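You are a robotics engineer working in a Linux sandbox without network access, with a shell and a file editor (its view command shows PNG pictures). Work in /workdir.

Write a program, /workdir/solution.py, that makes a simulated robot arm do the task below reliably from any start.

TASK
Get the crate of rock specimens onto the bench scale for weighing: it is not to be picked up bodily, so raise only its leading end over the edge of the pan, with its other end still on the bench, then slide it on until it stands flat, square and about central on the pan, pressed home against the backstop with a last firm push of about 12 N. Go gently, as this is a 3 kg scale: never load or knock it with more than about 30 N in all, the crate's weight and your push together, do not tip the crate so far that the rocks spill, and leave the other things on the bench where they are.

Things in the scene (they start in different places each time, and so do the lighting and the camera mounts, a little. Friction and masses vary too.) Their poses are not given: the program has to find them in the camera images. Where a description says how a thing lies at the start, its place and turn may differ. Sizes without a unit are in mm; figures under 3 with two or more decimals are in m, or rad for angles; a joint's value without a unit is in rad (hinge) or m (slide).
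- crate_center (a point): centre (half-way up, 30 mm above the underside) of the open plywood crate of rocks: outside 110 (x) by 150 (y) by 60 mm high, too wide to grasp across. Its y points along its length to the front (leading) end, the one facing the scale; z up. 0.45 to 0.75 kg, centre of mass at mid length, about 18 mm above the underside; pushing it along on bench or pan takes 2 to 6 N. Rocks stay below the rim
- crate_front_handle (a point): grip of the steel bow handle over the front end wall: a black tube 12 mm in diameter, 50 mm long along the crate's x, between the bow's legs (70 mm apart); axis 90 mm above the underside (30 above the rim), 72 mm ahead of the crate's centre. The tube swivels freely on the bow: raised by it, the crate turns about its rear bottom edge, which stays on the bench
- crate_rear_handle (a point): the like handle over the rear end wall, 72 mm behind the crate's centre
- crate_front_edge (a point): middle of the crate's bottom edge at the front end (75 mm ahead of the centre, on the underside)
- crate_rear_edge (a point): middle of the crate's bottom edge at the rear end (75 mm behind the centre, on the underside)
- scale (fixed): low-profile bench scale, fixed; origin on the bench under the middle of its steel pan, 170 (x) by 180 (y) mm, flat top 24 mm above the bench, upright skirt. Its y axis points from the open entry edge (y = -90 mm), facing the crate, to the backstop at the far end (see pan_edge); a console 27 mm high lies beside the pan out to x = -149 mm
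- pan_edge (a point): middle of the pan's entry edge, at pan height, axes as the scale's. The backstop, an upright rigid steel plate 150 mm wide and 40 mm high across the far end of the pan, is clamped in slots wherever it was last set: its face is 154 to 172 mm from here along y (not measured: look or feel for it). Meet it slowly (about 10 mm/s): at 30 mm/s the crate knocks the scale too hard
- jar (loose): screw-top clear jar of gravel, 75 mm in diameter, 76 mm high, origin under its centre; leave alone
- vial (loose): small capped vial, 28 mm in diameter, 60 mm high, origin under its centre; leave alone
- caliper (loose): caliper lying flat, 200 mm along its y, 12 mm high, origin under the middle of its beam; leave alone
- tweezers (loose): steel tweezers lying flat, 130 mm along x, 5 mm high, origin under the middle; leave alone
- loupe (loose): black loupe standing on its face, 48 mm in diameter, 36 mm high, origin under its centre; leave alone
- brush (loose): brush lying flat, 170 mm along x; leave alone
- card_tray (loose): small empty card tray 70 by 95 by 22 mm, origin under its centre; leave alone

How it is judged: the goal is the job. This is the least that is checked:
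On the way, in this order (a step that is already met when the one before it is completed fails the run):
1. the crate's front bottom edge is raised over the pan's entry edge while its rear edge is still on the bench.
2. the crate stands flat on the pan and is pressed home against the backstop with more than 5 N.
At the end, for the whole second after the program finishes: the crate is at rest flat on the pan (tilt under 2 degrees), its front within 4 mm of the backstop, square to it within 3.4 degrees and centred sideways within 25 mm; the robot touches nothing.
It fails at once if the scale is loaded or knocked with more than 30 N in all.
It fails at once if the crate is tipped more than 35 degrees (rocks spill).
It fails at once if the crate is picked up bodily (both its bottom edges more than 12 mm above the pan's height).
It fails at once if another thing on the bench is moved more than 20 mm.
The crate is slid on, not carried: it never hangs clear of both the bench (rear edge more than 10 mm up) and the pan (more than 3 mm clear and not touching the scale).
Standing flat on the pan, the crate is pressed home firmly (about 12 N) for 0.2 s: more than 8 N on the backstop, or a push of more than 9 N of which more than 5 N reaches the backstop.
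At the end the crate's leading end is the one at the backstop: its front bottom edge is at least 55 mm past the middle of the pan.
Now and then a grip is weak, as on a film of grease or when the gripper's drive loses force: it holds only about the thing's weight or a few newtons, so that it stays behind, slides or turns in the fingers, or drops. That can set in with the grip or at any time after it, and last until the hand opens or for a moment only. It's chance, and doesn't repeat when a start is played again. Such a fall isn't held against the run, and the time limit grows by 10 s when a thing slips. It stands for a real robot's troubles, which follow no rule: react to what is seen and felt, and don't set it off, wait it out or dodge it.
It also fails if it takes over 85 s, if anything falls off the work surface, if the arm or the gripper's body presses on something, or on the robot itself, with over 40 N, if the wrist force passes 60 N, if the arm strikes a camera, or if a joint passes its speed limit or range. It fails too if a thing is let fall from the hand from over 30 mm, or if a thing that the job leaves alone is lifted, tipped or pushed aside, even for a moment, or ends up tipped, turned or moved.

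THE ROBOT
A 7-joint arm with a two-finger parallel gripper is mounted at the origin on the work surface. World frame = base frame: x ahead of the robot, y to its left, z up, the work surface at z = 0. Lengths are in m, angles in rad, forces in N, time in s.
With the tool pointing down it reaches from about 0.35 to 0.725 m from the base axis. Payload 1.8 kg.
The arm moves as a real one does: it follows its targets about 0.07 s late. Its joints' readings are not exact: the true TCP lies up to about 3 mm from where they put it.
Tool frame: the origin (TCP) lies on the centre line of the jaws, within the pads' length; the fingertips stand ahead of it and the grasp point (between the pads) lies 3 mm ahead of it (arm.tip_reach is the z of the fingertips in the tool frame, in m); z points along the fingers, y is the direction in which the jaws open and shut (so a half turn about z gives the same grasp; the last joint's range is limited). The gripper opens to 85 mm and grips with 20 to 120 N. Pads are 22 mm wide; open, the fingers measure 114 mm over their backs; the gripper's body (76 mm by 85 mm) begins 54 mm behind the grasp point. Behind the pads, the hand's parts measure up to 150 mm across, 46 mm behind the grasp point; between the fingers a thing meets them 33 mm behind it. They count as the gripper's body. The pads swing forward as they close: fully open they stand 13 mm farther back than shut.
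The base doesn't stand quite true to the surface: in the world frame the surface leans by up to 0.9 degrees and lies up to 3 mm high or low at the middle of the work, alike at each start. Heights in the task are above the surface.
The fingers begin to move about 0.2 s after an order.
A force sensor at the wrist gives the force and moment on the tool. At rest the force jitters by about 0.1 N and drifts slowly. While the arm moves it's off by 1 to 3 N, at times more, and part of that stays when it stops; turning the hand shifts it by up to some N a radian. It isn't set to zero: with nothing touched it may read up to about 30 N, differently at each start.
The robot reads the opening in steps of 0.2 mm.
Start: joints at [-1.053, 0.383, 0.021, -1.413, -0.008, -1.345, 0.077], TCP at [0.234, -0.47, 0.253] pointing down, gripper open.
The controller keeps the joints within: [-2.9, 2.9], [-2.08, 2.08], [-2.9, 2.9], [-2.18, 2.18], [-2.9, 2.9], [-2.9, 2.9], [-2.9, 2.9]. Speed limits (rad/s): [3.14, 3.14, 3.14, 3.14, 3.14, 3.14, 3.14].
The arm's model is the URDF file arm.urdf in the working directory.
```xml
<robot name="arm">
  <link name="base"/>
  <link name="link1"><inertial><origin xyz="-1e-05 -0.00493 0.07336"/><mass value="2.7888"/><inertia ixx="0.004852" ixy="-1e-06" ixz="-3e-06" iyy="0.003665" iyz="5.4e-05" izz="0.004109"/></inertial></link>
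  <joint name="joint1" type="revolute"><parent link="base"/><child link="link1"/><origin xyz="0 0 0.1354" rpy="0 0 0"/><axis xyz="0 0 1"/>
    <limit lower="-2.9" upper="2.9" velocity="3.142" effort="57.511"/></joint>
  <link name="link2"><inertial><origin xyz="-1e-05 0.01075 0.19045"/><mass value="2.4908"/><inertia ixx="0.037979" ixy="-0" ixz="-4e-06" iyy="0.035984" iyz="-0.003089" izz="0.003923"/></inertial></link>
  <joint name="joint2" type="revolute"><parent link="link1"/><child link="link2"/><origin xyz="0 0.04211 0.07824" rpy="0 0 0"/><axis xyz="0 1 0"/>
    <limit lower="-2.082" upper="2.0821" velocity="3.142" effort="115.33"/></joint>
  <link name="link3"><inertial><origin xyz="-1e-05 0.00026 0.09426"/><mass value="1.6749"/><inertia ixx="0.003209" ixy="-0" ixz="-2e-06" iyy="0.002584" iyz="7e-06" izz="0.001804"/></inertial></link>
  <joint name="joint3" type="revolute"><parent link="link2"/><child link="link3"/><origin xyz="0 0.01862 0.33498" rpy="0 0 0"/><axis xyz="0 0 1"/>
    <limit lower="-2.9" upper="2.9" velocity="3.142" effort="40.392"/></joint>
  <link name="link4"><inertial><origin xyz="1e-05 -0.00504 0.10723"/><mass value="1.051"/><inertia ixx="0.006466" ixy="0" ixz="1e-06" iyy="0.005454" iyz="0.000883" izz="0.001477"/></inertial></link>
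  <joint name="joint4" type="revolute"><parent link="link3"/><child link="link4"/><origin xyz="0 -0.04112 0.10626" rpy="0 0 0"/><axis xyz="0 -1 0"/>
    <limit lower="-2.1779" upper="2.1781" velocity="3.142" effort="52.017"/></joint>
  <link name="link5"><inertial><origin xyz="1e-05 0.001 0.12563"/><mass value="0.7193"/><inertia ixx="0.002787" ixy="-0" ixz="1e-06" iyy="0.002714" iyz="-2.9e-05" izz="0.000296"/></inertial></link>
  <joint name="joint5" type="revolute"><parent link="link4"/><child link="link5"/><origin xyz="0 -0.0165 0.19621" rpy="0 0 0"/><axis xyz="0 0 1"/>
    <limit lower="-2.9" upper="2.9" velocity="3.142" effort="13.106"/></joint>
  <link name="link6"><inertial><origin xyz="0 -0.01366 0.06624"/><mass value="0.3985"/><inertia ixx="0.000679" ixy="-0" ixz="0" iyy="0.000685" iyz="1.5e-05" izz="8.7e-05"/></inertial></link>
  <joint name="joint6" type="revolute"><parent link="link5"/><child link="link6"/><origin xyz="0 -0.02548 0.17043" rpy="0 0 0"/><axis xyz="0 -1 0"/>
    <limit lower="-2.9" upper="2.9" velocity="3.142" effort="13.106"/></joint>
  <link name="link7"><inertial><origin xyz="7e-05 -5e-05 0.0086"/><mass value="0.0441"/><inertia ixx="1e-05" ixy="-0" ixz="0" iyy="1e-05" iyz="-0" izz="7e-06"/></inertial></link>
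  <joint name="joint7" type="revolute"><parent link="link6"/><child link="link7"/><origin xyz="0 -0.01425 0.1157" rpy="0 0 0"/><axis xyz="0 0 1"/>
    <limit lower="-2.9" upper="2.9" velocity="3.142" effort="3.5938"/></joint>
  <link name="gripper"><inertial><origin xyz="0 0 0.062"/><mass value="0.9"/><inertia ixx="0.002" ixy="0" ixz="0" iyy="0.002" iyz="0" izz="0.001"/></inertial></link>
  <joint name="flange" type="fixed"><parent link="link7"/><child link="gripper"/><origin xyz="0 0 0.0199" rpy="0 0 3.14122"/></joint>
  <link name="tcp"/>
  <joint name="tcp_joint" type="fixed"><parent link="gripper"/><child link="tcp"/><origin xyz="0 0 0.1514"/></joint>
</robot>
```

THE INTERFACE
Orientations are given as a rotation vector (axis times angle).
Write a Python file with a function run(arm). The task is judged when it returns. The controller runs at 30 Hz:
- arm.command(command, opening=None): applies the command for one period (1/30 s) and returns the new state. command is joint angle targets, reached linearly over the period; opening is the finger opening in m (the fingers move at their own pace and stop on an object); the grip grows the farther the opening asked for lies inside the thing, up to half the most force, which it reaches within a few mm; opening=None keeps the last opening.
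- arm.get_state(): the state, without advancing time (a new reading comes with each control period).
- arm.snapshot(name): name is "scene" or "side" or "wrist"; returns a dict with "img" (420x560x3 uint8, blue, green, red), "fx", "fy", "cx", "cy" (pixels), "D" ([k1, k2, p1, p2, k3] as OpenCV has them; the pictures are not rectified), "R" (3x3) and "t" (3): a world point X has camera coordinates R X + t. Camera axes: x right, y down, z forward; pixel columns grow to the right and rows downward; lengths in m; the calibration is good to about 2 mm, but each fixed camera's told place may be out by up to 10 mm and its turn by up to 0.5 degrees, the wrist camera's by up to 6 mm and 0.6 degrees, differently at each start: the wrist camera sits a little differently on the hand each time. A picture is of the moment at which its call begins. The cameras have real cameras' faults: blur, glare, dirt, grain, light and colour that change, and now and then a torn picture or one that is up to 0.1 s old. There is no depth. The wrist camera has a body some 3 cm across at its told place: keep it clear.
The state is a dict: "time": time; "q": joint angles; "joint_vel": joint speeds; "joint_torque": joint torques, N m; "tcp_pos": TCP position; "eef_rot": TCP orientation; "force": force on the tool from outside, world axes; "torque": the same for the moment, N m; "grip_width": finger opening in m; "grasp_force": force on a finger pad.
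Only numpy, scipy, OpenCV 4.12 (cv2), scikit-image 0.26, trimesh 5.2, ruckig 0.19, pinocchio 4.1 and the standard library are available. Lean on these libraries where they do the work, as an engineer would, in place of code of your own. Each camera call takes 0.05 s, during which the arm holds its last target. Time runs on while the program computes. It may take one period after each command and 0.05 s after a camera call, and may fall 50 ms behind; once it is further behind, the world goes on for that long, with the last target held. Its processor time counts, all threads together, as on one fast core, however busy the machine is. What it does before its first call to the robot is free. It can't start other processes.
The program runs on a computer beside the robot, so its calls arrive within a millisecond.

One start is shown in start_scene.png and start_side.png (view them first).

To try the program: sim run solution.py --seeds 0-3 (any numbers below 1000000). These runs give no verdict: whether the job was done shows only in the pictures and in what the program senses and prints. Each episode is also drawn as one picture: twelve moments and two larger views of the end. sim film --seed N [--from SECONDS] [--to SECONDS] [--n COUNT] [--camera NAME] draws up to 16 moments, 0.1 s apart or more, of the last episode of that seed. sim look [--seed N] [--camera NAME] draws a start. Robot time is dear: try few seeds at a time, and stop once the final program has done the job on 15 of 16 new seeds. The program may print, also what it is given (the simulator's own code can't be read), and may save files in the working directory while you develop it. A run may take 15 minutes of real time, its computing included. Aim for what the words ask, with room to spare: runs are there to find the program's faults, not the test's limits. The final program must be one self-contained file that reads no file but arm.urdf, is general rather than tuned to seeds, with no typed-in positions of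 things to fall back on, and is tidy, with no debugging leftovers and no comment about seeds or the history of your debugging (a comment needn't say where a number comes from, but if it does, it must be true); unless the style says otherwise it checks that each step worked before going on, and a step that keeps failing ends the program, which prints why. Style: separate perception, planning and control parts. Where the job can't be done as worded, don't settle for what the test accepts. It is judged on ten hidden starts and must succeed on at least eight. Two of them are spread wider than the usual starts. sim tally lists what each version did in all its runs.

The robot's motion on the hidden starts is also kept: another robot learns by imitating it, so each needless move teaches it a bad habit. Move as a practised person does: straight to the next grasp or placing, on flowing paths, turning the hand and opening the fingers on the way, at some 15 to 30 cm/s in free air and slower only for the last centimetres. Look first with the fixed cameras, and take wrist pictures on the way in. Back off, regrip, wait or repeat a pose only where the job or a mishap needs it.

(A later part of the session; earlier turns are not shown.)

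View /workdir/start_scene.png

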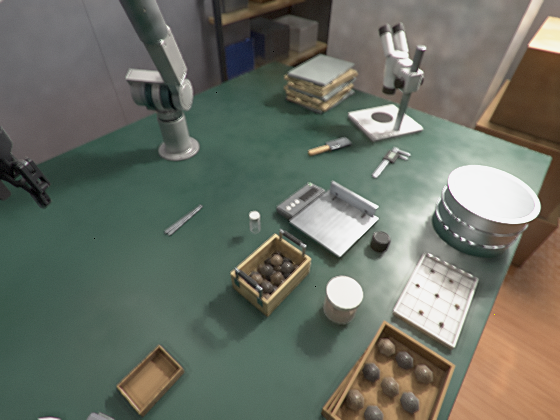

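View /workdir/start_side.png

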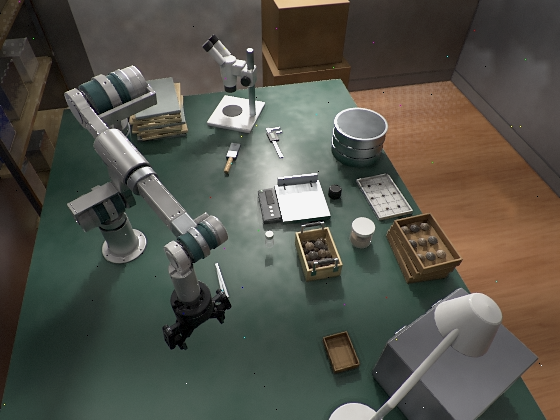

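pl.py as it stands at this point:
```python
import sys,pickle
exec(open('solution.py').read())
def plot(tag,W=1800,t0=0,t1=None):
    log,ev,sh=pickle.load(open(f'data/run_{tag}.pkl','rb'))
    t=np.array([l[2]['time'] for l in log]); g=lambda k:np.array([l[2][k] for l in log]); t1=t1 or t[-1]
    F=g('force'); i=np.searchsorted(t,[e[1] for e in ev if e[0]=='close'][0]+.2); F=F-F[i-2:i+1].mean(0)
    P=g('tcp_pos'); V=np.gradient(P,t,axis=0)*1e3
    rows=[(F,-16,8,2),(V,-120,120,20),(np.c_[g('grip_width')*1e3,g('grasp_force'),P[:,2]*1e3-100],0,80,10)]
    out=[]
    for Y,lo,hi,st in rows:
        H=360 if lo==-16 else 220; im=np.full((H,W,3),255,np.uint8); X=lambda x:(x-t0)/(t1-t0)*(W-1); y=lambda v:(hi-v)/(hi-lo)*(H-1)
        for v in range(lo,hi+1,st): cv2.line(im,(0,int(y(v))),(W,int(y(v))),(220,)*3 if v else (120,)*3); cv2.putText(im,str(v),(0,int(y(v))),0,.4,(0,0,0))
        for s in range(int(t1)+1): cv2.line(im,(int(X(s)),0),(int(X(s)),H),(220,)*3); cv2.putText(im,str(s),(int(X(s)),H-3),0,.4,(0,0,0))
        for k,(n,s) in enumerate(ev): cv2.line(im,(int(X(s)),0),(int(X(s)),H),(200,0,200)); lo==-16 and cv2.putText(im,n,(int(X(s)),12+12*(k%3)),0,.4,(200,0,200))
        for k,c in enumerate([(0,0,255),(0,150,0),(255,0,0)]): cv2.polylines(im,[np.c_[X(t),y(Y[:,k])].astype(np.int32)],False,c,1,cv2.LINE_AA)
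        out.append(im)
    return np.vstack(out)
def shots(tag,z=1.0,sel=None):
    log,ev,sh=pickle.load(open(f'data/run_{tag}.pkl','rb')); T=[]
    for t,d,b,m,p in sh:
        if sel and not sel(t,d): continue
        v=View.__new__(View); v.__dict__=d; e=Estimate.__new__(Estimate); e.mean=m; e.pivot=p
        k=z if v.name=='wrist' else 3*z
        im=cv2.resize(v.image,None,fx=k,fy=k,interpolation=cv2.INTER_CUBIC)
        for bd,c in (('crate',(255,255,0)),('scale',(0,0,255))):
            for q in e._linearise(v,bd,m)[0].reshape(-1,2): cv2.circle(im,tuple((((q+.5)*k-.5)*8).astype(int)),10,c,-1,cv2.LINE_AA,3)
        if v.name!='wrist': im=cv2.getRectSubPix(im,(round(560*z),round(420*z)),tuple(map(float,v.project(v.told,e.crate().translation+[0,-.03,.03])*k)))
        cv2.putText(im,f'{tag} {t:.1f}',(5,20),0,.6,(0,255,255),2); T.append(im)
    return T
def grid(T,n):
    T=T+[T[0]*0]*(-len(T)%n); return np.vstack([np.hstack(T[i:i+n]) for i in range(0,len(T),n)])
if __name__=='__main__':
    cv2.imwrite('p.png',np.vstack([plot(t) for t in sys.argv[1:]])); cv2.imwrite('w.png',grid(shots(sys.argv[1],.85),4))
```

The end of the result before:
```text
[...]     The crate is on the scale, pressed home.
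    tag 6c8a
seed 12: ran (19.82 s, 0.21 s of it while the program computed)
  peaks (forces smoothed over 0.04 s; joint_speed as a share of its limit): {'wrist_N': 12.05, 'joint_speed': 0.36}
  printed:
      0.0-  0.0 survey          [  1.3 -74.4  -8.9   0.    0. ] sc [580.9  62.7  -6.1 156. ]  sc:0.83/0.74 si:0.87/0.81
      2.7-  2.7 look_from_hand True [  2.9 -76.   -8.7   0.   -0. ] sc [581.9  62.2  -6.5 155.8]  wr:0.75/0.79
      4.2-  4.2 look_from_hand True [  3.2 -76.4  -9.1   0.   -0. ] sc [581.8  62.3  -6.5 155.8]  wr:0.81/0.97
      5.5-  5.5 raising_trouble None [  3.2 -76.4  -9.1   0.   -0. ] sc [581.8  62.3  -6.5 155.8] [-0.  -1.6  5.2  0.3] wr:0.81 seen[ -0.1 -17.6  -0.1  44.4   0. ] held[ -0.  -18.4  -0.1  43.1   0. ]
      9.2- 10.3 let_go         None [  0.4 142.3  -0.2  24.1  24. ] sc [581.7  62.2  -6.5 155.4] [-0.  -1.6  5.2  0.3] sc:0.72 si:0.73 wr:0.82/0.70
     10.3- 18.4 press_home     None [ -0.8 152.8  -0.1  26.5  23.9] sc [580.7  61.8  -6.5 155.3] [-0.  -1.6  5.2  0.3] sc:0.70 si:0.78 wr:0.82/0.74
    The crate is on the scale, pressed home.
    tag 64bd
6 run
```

```bash
cd /workdir; python3 -c "
from pl import *
cv2.imwrite('p.png',np.vstack([plot(t)[:580] for t in '20eb 9dfc ca25'.split()]))
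cv2.imwrite('w.png',grid(sum([shots(t,.67,lambda t,d:d['name']=='wrist') for t in '20eb 9dfc ca25 64bd'.split()],[]),5))
for t in '20eb f896 9dfc ca25 6c8a 64bd'.split():
    log,ev,sh=pickle.load(open(f'data/run_{t}.pkl','rb')); q=np.array([l[0] for l in log]); print(t,q.min(0).round(2),q.max(0).round(2),[(s[3][9:12]*1e3).round(1) for s in sh][-4],(sh[-1][3][27:]*1e3).round(1))
"
```

View /workdir/p.png

View /workdir/w.png

```text
20eb [-1.06  0.16  0.03 -1.76 -0.35 -1.41  0.08] [ 0.17  0.69  0.54 -1.27  0.44 -0.87  1.46] [-1.5 10.3 -5.7] [-0.4  2.7 -2.2  1.7  0.2  0.7]
f896 [-1.06  0.24  0.03 -1.65 -0.32 -1.43  0.07] [ 0.13  0.7   0.54 -1.3   0.39 -1.    1.28] [ -2.    0.9 -12.5] [ 0.7 -0.7 -1.5  2.9  0.8 -5.4]
9dfc [-1.06  0.29  0.03 -1.58 -0.34 -1.61 -0.18] [ 0.03  0.87  0.5  -0.97  0.31 -1.15  1.26] [-1.3 -1.8 -7.1] [-3.1  2.9 -0.8 -0.3 -3.4 -4.1]
ca25 [-1.06  0.31  0.03 -1.6  -0.23 -1.47 -0.27] [-0.12  0.75  0.4  -1.24  0.44 -1.01  1.15] [-1.   3.7 -7.9] [ 3.4  0.3 -4.4  2.9 -2.8 -1.3]
6c8a [-1.06  0.12  0.03 -1.88 -0.33 -1.35  0.08] [ 0.12  0.57  0.58 -1.41  0.53 -0.75  1.4 ] [ -1.7  10.6 -11.2] [  0.9  -0.3  -5.6   5.6 -11.1  -4.7]
64bd [-1.06  0.25  0.03 -1.65 -0.33 -1.44  0.08] [ 0.09  0.69  0.51 -1.23  0.43 -0.95  1.38] [ -1.3   1.8 -12.4] [-1.6  3.   1.4  2.3  4.3 -1.6]
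```

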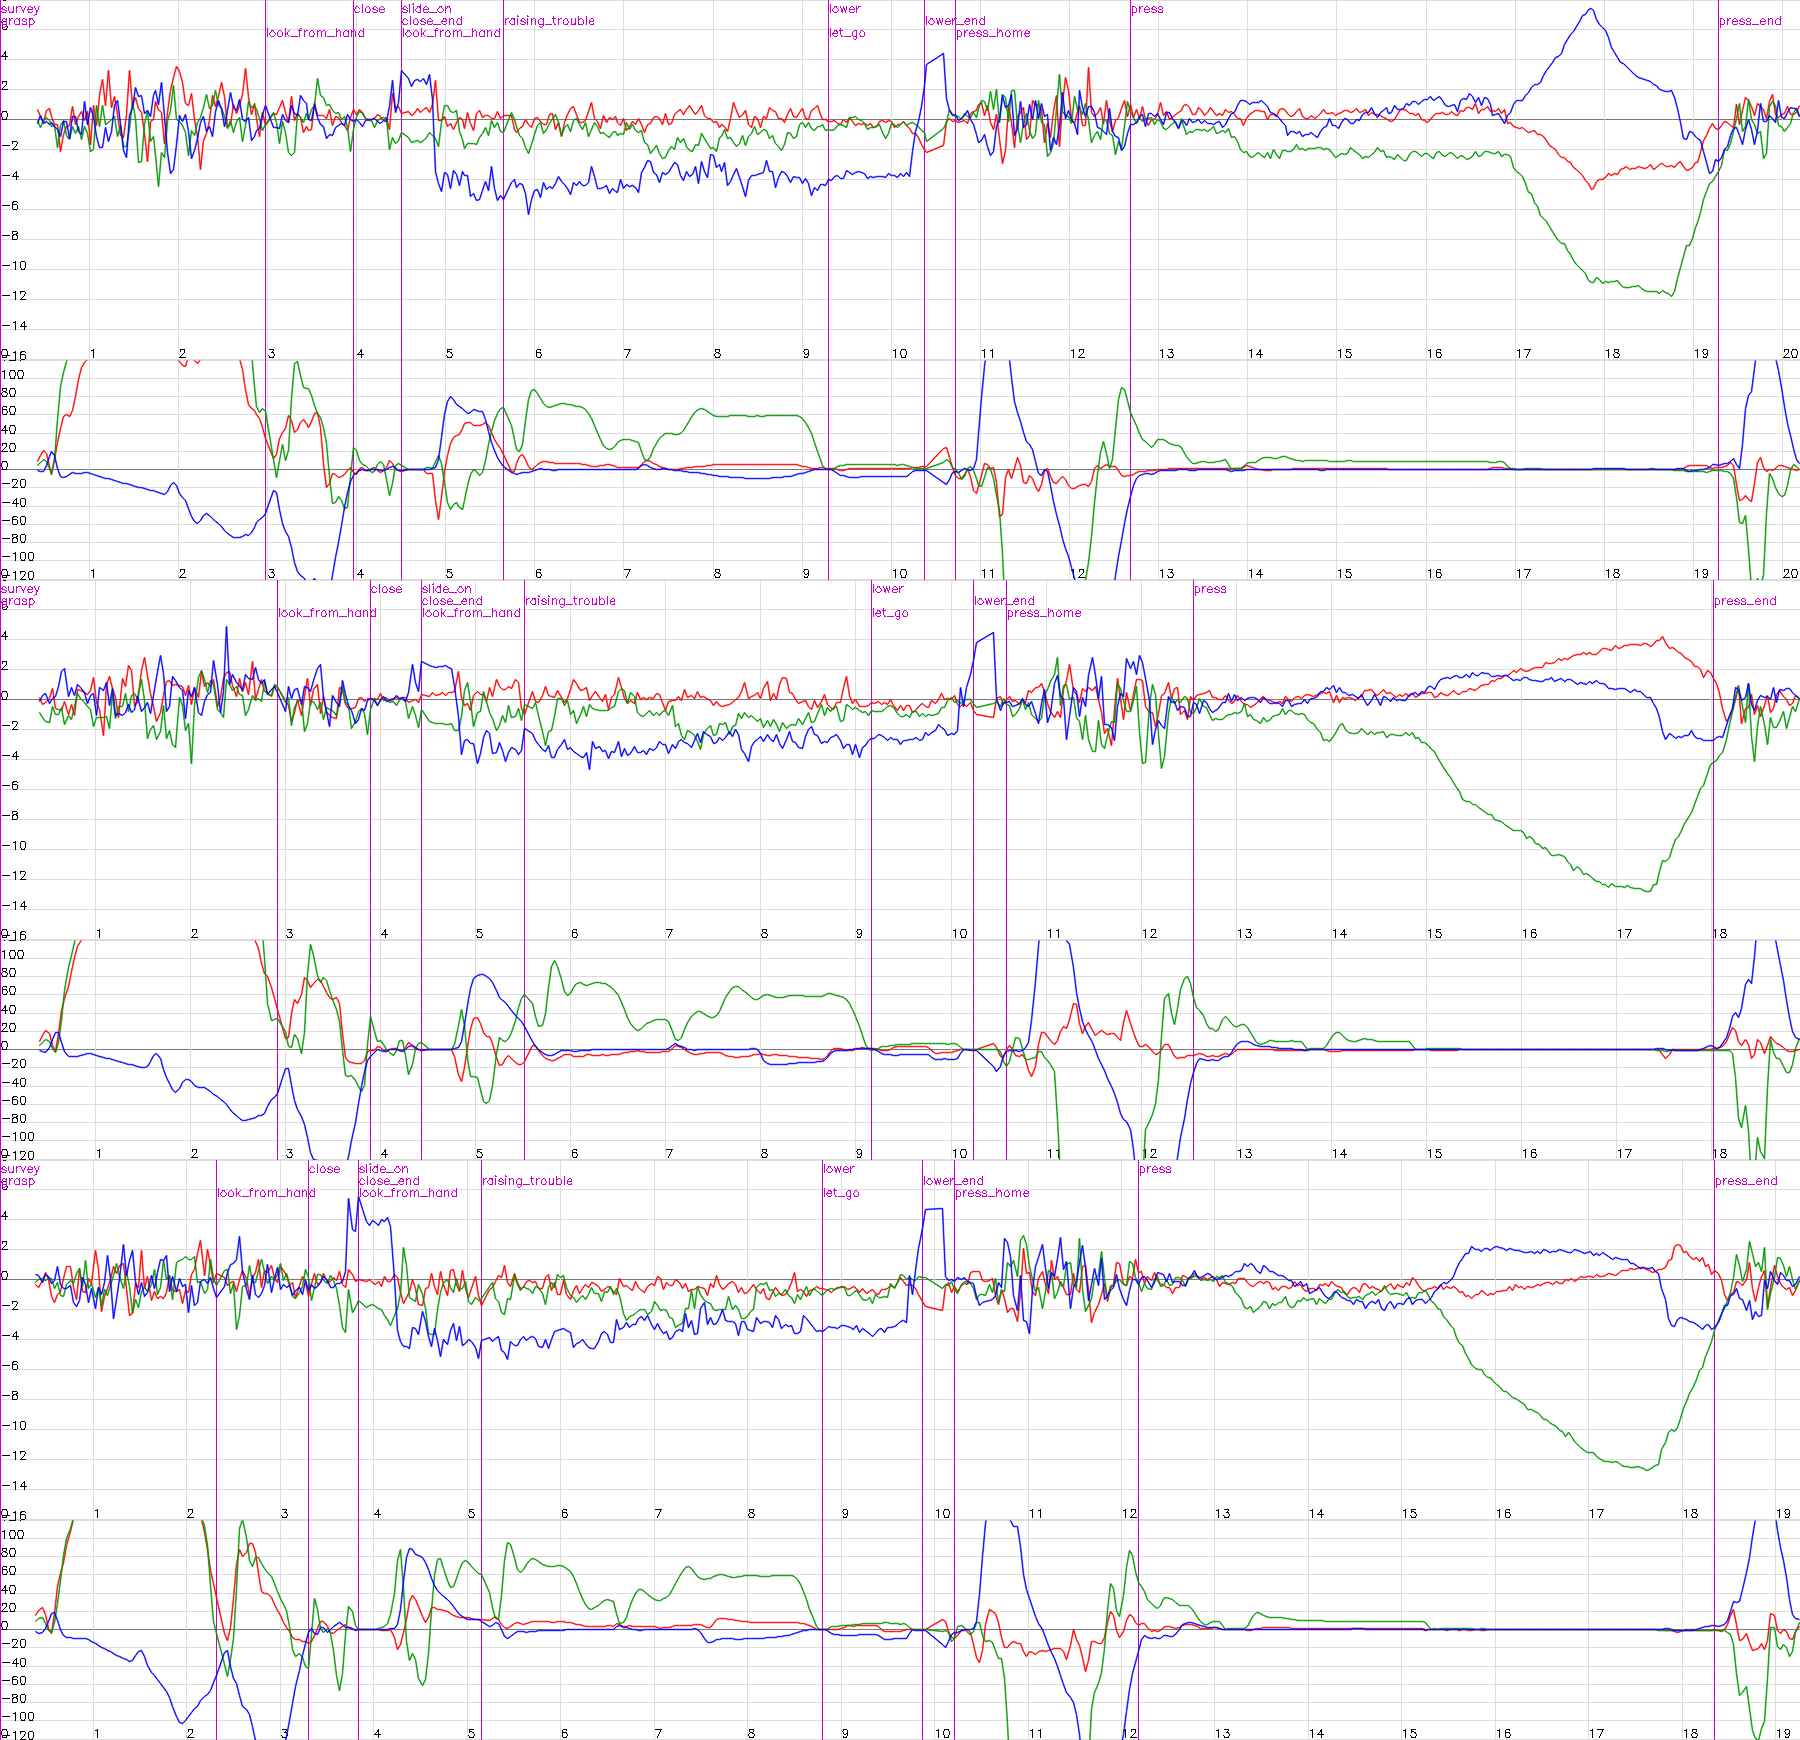

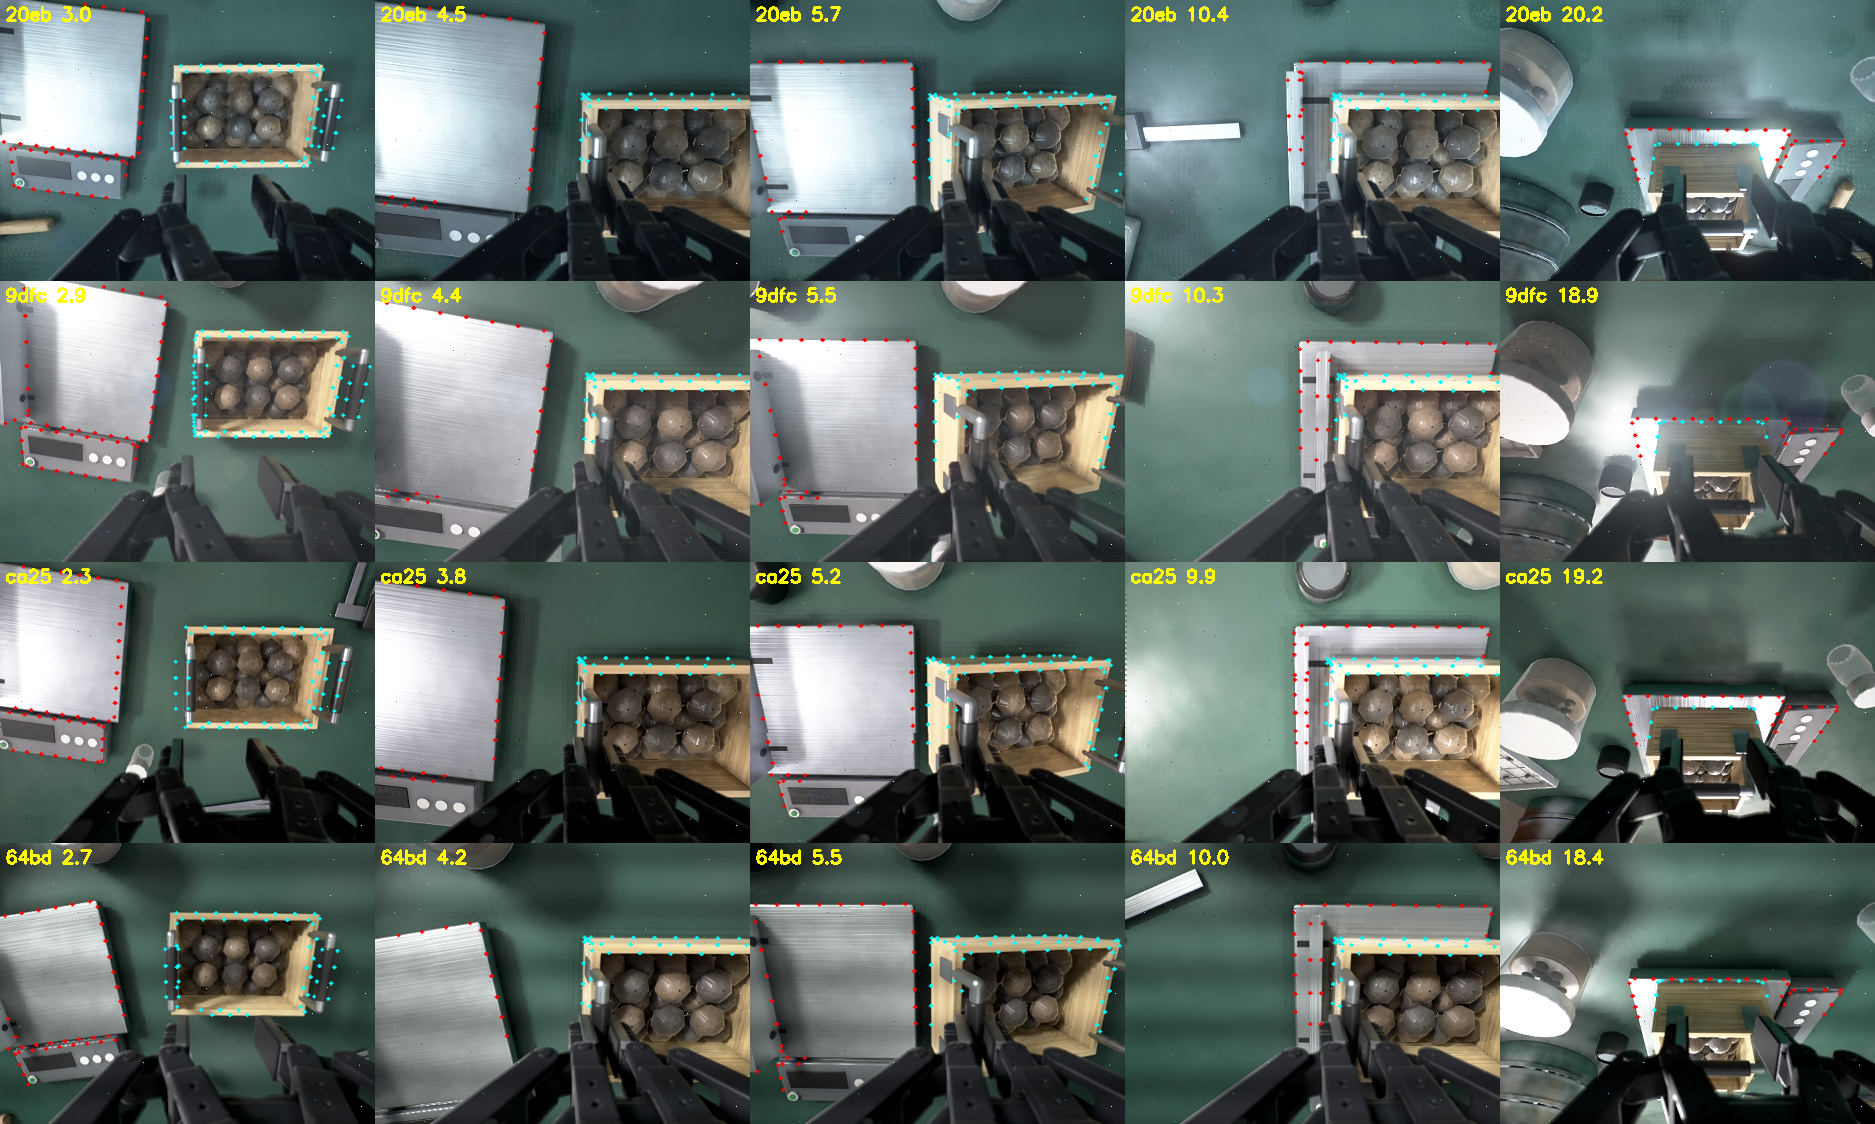

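```bash
cd /workdir; cat > tz.py <<'E'
import sys,pickle
exec(open('solution.py').read())
np.set_printoptions(precision=1,suppress=True,linewidth=220,floatmode='fixed',sign=' ')
m=pin.buildModelFromUrdf('arm.urdf'); d=m.createData(); f=m.getFrameId('tcp')
def fk(q): pin.framesForwardKinematics(m,d,q); return d.oMf[f].act(np.array([-.011,0,.02]))
for tag in sys.argv[1:]:
  log,ev,sh=pickle.load(open(f'data/run_{tag}.pkl','rb')); E=dict(ev); t=np.array([l[2]['time'] for l in log])
  i0=np.searchsorted(t,E['press']); F0=np.mean([l[2]['force'] for l in log[i0:i0+7]],0); i1=np.searchsorted(t,E['press_end']); P=fk(log[i1-25][2]['q']); print(tag)
  for i in list(range(i0+8,i1-22,10))+list(range(i1-22,i1+14,2)):
    c,o,s=log[i]; print('%.2f'%s['time'],'cmd',(fk(c)-P)*1e3,'act',(fk(s['q'])-P)*1e3,'F',s['force']-F0)
E
python3 tz.py 9dfc ca25 20eb
```

```text
9dfc
12.82 cmd [  2.6 -21.8   0.3] act [  2.7 -24.9  -1.2] F [-0.3 -0.7 -0.1]
13.15 cmd [  2.0 -14.6   0.3] act [  1.8 -15.4  -0.9] F [-0.9 -0.3  0.6]
13.48 cmd [  1.7 -11.6   0.3] act [  1.7 -12.4   0.1] F [-0.6  0.1  0.0]
13.82 cmd [ 1.4 -8.6  0.3] act [  1.5 -10.3   0.1] F [-0.1 -0.9  0.5]
14.15 cmd [ 1.2 -5.7  0.3] act [ 1.1 -7.2  0.1] F [-0.2 -1.4  0.9]
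14.48 cmd [ 0.9 -2.7  0.3] act [ 0.8 -3.7  0.1] F [-0.0 -1.5  0.5]
14.82 cmd [ 0.6  0.3  0.3] act [ 0.5 -0.7  0.1] F [-0.1 -1.7  0.8]
15.15 cmd [ 0.3  3.3  0.5] act [ 0.4 -0.3  0.0] F [ 0.2 -3.5  1.8]
15.48 cmd [ 0.0  6.3  1.1] act [ 0.2 -0.1 -0.0] F [ 0.4 -6.4  2.3]
15.82 cmd [-0.2  9.3  1.8] act [ 0.1 -0.1  0.0] F [ 1.3 -7.7  2.1]
16.15 cmd [-0.5 12.3  2.4] act [ 0.1 -0.1 -0.0] F [ 1.8 -8.9  1.8]
16.48 cmd [-0.8 15.3  2.9] act [ 0.0 -0.0 -0.0] F [  2.4 -10.2   1.8]
16.82 cmd [-1.0 17.8  3.4] act [ 0.0 -0.0 -0.0] F [  2.9 -11.5   1.5]
17.15 cmd [-1.1 18.8  3.8] act [ 0.0 -0.0  0.0] F [  3.3 -11.9   1.0]
17.28 cmd [-1.0 17.2  3.3] act [-0.0 -0.0  0.0] F [  3.4 -12.1   0.8]
17.35 cmd [-0.8 15.6  3.0] act [-0.0 -0.0  0.0] F [  3.2 -12.2   0.6]
17.42 cmd [-0.6 13.8  2.7] act [-0.0 -0.0  0.0] F [  3.6 -11.7  -0.2]
17.48 cmd [-0.5 12.0  2.3] act [-0.1 -0.1  0.2] F [  3.9 -10.1  -1.7]
17.55 cmd [-0.3 10.2  2.0] act [-0.8 -0.1  0.2] F [ 3.1 -9.8 -1.8]
17.62 cmd [-0.1  8.4  1.6] act [-0.8 -0.2  0.2] F [ 3.0 -8.7 -2.1]
17.68 cmd [ 0.0  6.6  1.2] act [-0.8 -0.2  0.2] F [ 2.8 -8.1 -2.1]
17.75 cmd [ 0.2  4.8  0.8] act [-0.8 -0.2  0.2] F [ 2.4 -7.2 -1.9]
17.82 cmd [ 0.4  3.0  0.5] act [-0.8 -0.2  0.2] F [ 1.9 -6.3 -2.0]
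17.88 cmd [ 0.5  1.2  0.3] act [-0.8 -0.3  0.3] F [ 1.7 -5.3 -2.1]
17.95 cmd [ 0.7 -0.6  0.3] act [-0.8 -0.3  0.4] F [ 1.6 -4.3 -2.3]
18.02 cmd [ 0.8 -2.4  0.3] act [-0.8 -0.3  0.8] F [ 1.1 -3.6 -2.3]
18.08 cmd [ 1.0 -4.2  0.4] act [-0.7 -0.4  0.9] F [ 0.1 -3.0 -2.0]
18.15 cmd [ 1.3 -7.0  0.9] act [-0.5 -0.4  1.5] F [-1.8 -2.0 -1.3]
18.22 cmd [  1.7 -11.6   2.6] act [ 0.6 -0.4  3.2] F [-1.0 -0.1 -0.2]
18.28 cmd [  2.2 -17.3   7.0] act [ 2.0 -2.4  5.9] F [ 0.6  1.6  1.1]
18.35 cmd [  2.7 -22.9  14.2] act [ 2.2 -8.2  8.8] F [-0.9 -0.9  0.6]
18.42 cmd [  3.2 -27.4  23.1] act [  2.6 -14.1  14.0] F [ 0.0 -1.8  0.1]
ca25
12.45 cmd [ -3.1 -29.4   0.2] act [ -3.9 -32.5  -1.0] F [-0.5 -0.0  0.4]
12.78 cmd [ -2.3 -22.2   0.2] act [ -2.6 -22.9  -0.9] F [ 0.0  0.7  0.6]
13.12 cmd [ -1.9 -19.2   0.2] act [ -2.1 -20.3  -0.0] F [-0.4  0.1  0.3]
13.45 cmd [ -1.5 -16.3   0.2] act [ -2.2 -18.9  -0.1] F [-0.4 -1.7  0.6]
13.78 cmd [ -1.2 -13.3   0.2] act [ -1.6 -14.2  -0.1] F [-0.8 -1.4 -0.0]
14.12 cmd [ -0.8 -10.3   0.2] act [ -1.1 -10.9  -0.1] F [-0.5 -0.9 -0.5]
14.45 cmd [-0.5 -7.3  0.2] act [-0.7 -7.8 -0.0] F [-0.9 -0.9 -1.4]
14.78 cmd [-0.1 -4.3  0.2] act [-0.2 -4.9  0.2] F [-1.0 -0.4 -1.9]
15.12 cmd [ 0.3 -1.4  0.2] act [ 0.2 -1.9  0.2] F [-0.0 -0.9 -1.6]
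15.45 cmd [ 0.6  1.6  0.2] act [ 0.3 -0.5  0.1] F [-0.8 -2.1 -0.1]
15.78 cmd [ 1.0  4.6  0.3] act [ 0.2 -0.2 -0.0] F [-1.2 -5.6  2.0]
16.12 cmd [ 1.4  7.6  0.9] act [ 0.1 -0.1 -0.0] F [-0.9 -7.2  2.0]
16.45 cmd [  1.7  10.5   1.5] act [ 0.1 -0.1 -0.0] F [-0.5 -8.6  1.9]
16.78 cmd [  2.1  13.5   2.0] act [ 0.1 -0.1 -0.0] F [-0.3 -9.9  1.8]
17.12 cmd [  2.4  16.1   2.5] act [ 0.0 -0.0 -0.0] F [ -0.0 -11.6   1.7]
17.45 cmd [  2.5  17.3   2.9] act [ 0.0 -0.0 -0.0] F [  0.5 -12.3   1.1]
17.62 cmd [  2.6  17.6   3.0] act [-0.0  0.0 -0.0] F [  0.5 -12.5   0.8]
17.68 cmd [  2.3  15.3   2.3] act [-0.0  0.0  0.0] F [  0.3 -12.3   0.9]
17.75 cmd [  2.1  13.5   2.0] act [-0.0 -0.0  0.0] F [  0.5 -12.0   0.4]
17.82 cmd [  1.9  11.7   1.7] act [-0.0 -0.0  0.1] F [  0.6 -10.6  -1.3]
17.88 cmd [ 1.6  9.9  1.3] act [-0.1 -0.1  0.2] F [ 1.2 -9.7 -3.0]
17.95 cmd [ 1.4  8.2  1.0] act [-0.2 -0.1  0.2] F [ 2.2 -9.6 -2.6]
18.02 cmd [ 1.2  6.4  0.7] act [-0.3 -0.1  0.2] F [ 1.6 -8.3 -2.5]
18.08 cmd [ 1.0  4.6  0.3] act [-0.3 -0.1  0.2] F [ 1.4 -7.3 -2.8]
18.15 cmd [ 0.8  2.8  0.1] act [-0.3 -0.1  0.2] F [ 1.3 -6.4 -2.9]
18.22 cmd [ 0.6  1.0  0.2] act [-0.4 -0.2  0.4] F [ 1.3 -5.6 -3.3]
18.28 cmd [ 0.3 -0.8  0.2] act [-0.5 -0.2  0.7] F [ 0.8 -4.4 -3.0]
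18.35 cmd [ 0.1 -2.6  0.2] act [-0.6 -0.2  1.0] F [ 0.4 -3.1 -3.2]
18.42 cmd [-0.1 -4.4  0.3] act [-0.6 -0.2  1.3] F [-0.3 -1.9 -2.3]
18.48 cmd [-0.4 -7.2  0.8] act [-0.6 -0.3  1.8] F [-1.6 -1.1 -1.7]
18.55 cmd [ -1.0 -11.7   2.5] act [ 0.5 -0.5  3.3] F [-1.1  0.5 -0.9]
18.62 cmd [ -1.7 -17.5   6.9] act [ 0.8 -3.8  5.2] F [-0.4  1.3 -1.2]
18.68 cmd [ -2.4 -23.0  14.1] act [-0.1 -8.4  8.1] F [-0.2  1.0 -2.1]
18.75 cmd [ -2.9 -27.5  23.0] act [ -1.1 -14.1  13.4] F [-0.8  2.0 -2.6]
20eb
12.95 cmd [ -3.0 -39.4   0.6] act [ -2.5 -42.6   0.9] F [-0.4 -0.4  0.3]
13.28 cmd [ -2.3 -32.2   0.6] act [ -2.3 -33.0   0.6] F [ 0.6 -0.5 -0.0]
13.62 cmd [ -2.0 -29.2   0.6] act [ -2.1 -30.0   0.5] F [ 0.2 -0.6 -0.3]
13.95 cmd [ -1.7 -26.2   0.6] act [ -1.8 -28.2   0.3] F [-0.7 -2.3  1.3]
14.28 cmd [ -1.5 -23.2   0.8] act [ -1.5 -25.0   0.3] F [ 0.0 -2.1  0.5]
14.62 cmd [ -1.2 -20.2   0.5] act [ -1.4 -20.9   0.4] F [-0.1 -2.0 -1.1]
14.95 cmd [ -0.9 -17.2   0.4] act [ -1.1 -17.7   0.3] F [ 0.1 -2.3 -0.3]
15.28 cmd [ -0.6 -14.2   0.1] act [ -0.8 -14.7   0.2] F [ 0.2 -2.7  0.4]
15.62 cmd [ -0.4 -11.3   0.1] act [ -0.5 -11.7   0.2] F [-0.5 -2.6  0.5]
15.95 cmd [-0.1 -8.3  0.2] act [-0.4 -8.6  0.1] F [-0.4 -2.5  1.3]
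16.28 cmd [ 0.2 -5.3  0.4] act [-0.4 -5.8  0.1] F [ 0.2 -2.3  1.0]
16.62 cmd [ 0.5 -2.3  0.7] act [-0.5 -2.8  0.0] F [ 0.3 -2.5  1.0]
16.95 cmd [ 0.7  0.7  0.7] act [-0.1 -0.3  0.1] F [-0.5 -2.6  0.5]
17.28 cmd [ 1.0  3.7  1.0] act [-0.1 -0.2 -0.0] F [-1.3 -6.5  2.6]
17.62 cmd [ 1.3  6.7  2.3] act [-0.0 -0.1 -0.1] F [-3.2 -9.1  5.8]
17.95 cmd [ 1.5  9.4  4.3] act [ 0.0 -0.0 -0.1] F [ -4.3 -10.8   6.4]
18.28 cmd [  1.7  11.5   6.0] act [ 0.0 -0.0 -0.0] F [ -3.7 -11.3   3.4]
18.55 cmd [  1.8  12.8   6.7] act [-0.0  0.0  0.0] F [ -3.6 -11.6   2.4]
18.62 cmd [  1.9  13.0   6.8] act [-0.0  0.1  0.0] F [ -3.4 -11.7   2.1]
18.68 cmd [  1.9  13.2   6.9] act [-0.0  0.1  0.0] F [ -3.5 -11.7   1.9]
18.75 cmd [  1.7  10.9   5.6] act [-0.0  0.1  0.0] F [ -3.4 -11.9   2.0]
18.82 cmd [ 1.6  9.6  4.5] act [-0.0  0.0  0.1] F [ -3.3 -10.7   0.8]
18.88 cmd [ 1.4  7.9  3.1] act [-0.0 -0.0  0.2] F [-3.4 -9.2 -1.2]
18.95 cmd [ 1.2  6.1  1.9] act [ 0.2 -0.1  0.2] F [-3.7 -8.5 -0.8]
19.02 cmd [ 1.1  4.3  1.2] act [ 0.5 -0.2  0.2] F [-3.2 -7.3 -1.1]
19.08 cmd [ 0.9  2.5  0.8] act [ 0.8 -0.4  0.2] F [-2.5 -6.3 -1.4]
19.15 cmd [ 0.7  0.7  0.7] act [ 1.1 -0.5  0.2] F [-1.4 -4.9 -2.8]
19.22 cmd [ 0.6 -1.1  0.8] act [ 1.3 -0.6  0.5] F [-0.6 -4.2 -3.4]
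19.28 cmd [ 0.4 -2.9  0.6] act [ 1.4 -0.6  0.9] F [-1.0 -3.6 -2.8]
19.35 cmd [ 0.2 -4.7  0.7] act [ 1.6 -0.7  1.3] F [-0.5 -2.1 -1.9]
19.42 cmd [-0.0 -7.5  1.2] act [ 1.9 -0.8  1.9] F [-0.7 -1.7 -1.0]
19.48 cmd [ -0.4 -12.1   2.9] act [ 2.3 -1.4  2.8] F [ 0.6  0.0 -0.5]
19.55 cmd [ -1.0 -17.9   7.3] act [-0.2 -5.3  2.8] F [ 0.3 -0.9 -1.6]
19.62 cmd [ -1.5 -23.4  14.5] act [-2.1 -8.6  7.4] F [ 0.9  1.3  0.0]
19.68 cmd [ -1.9 -27.9  23.4] act [ -4.5 -17.4  12.9] F [-0.1 -0.4 -1.6]
```

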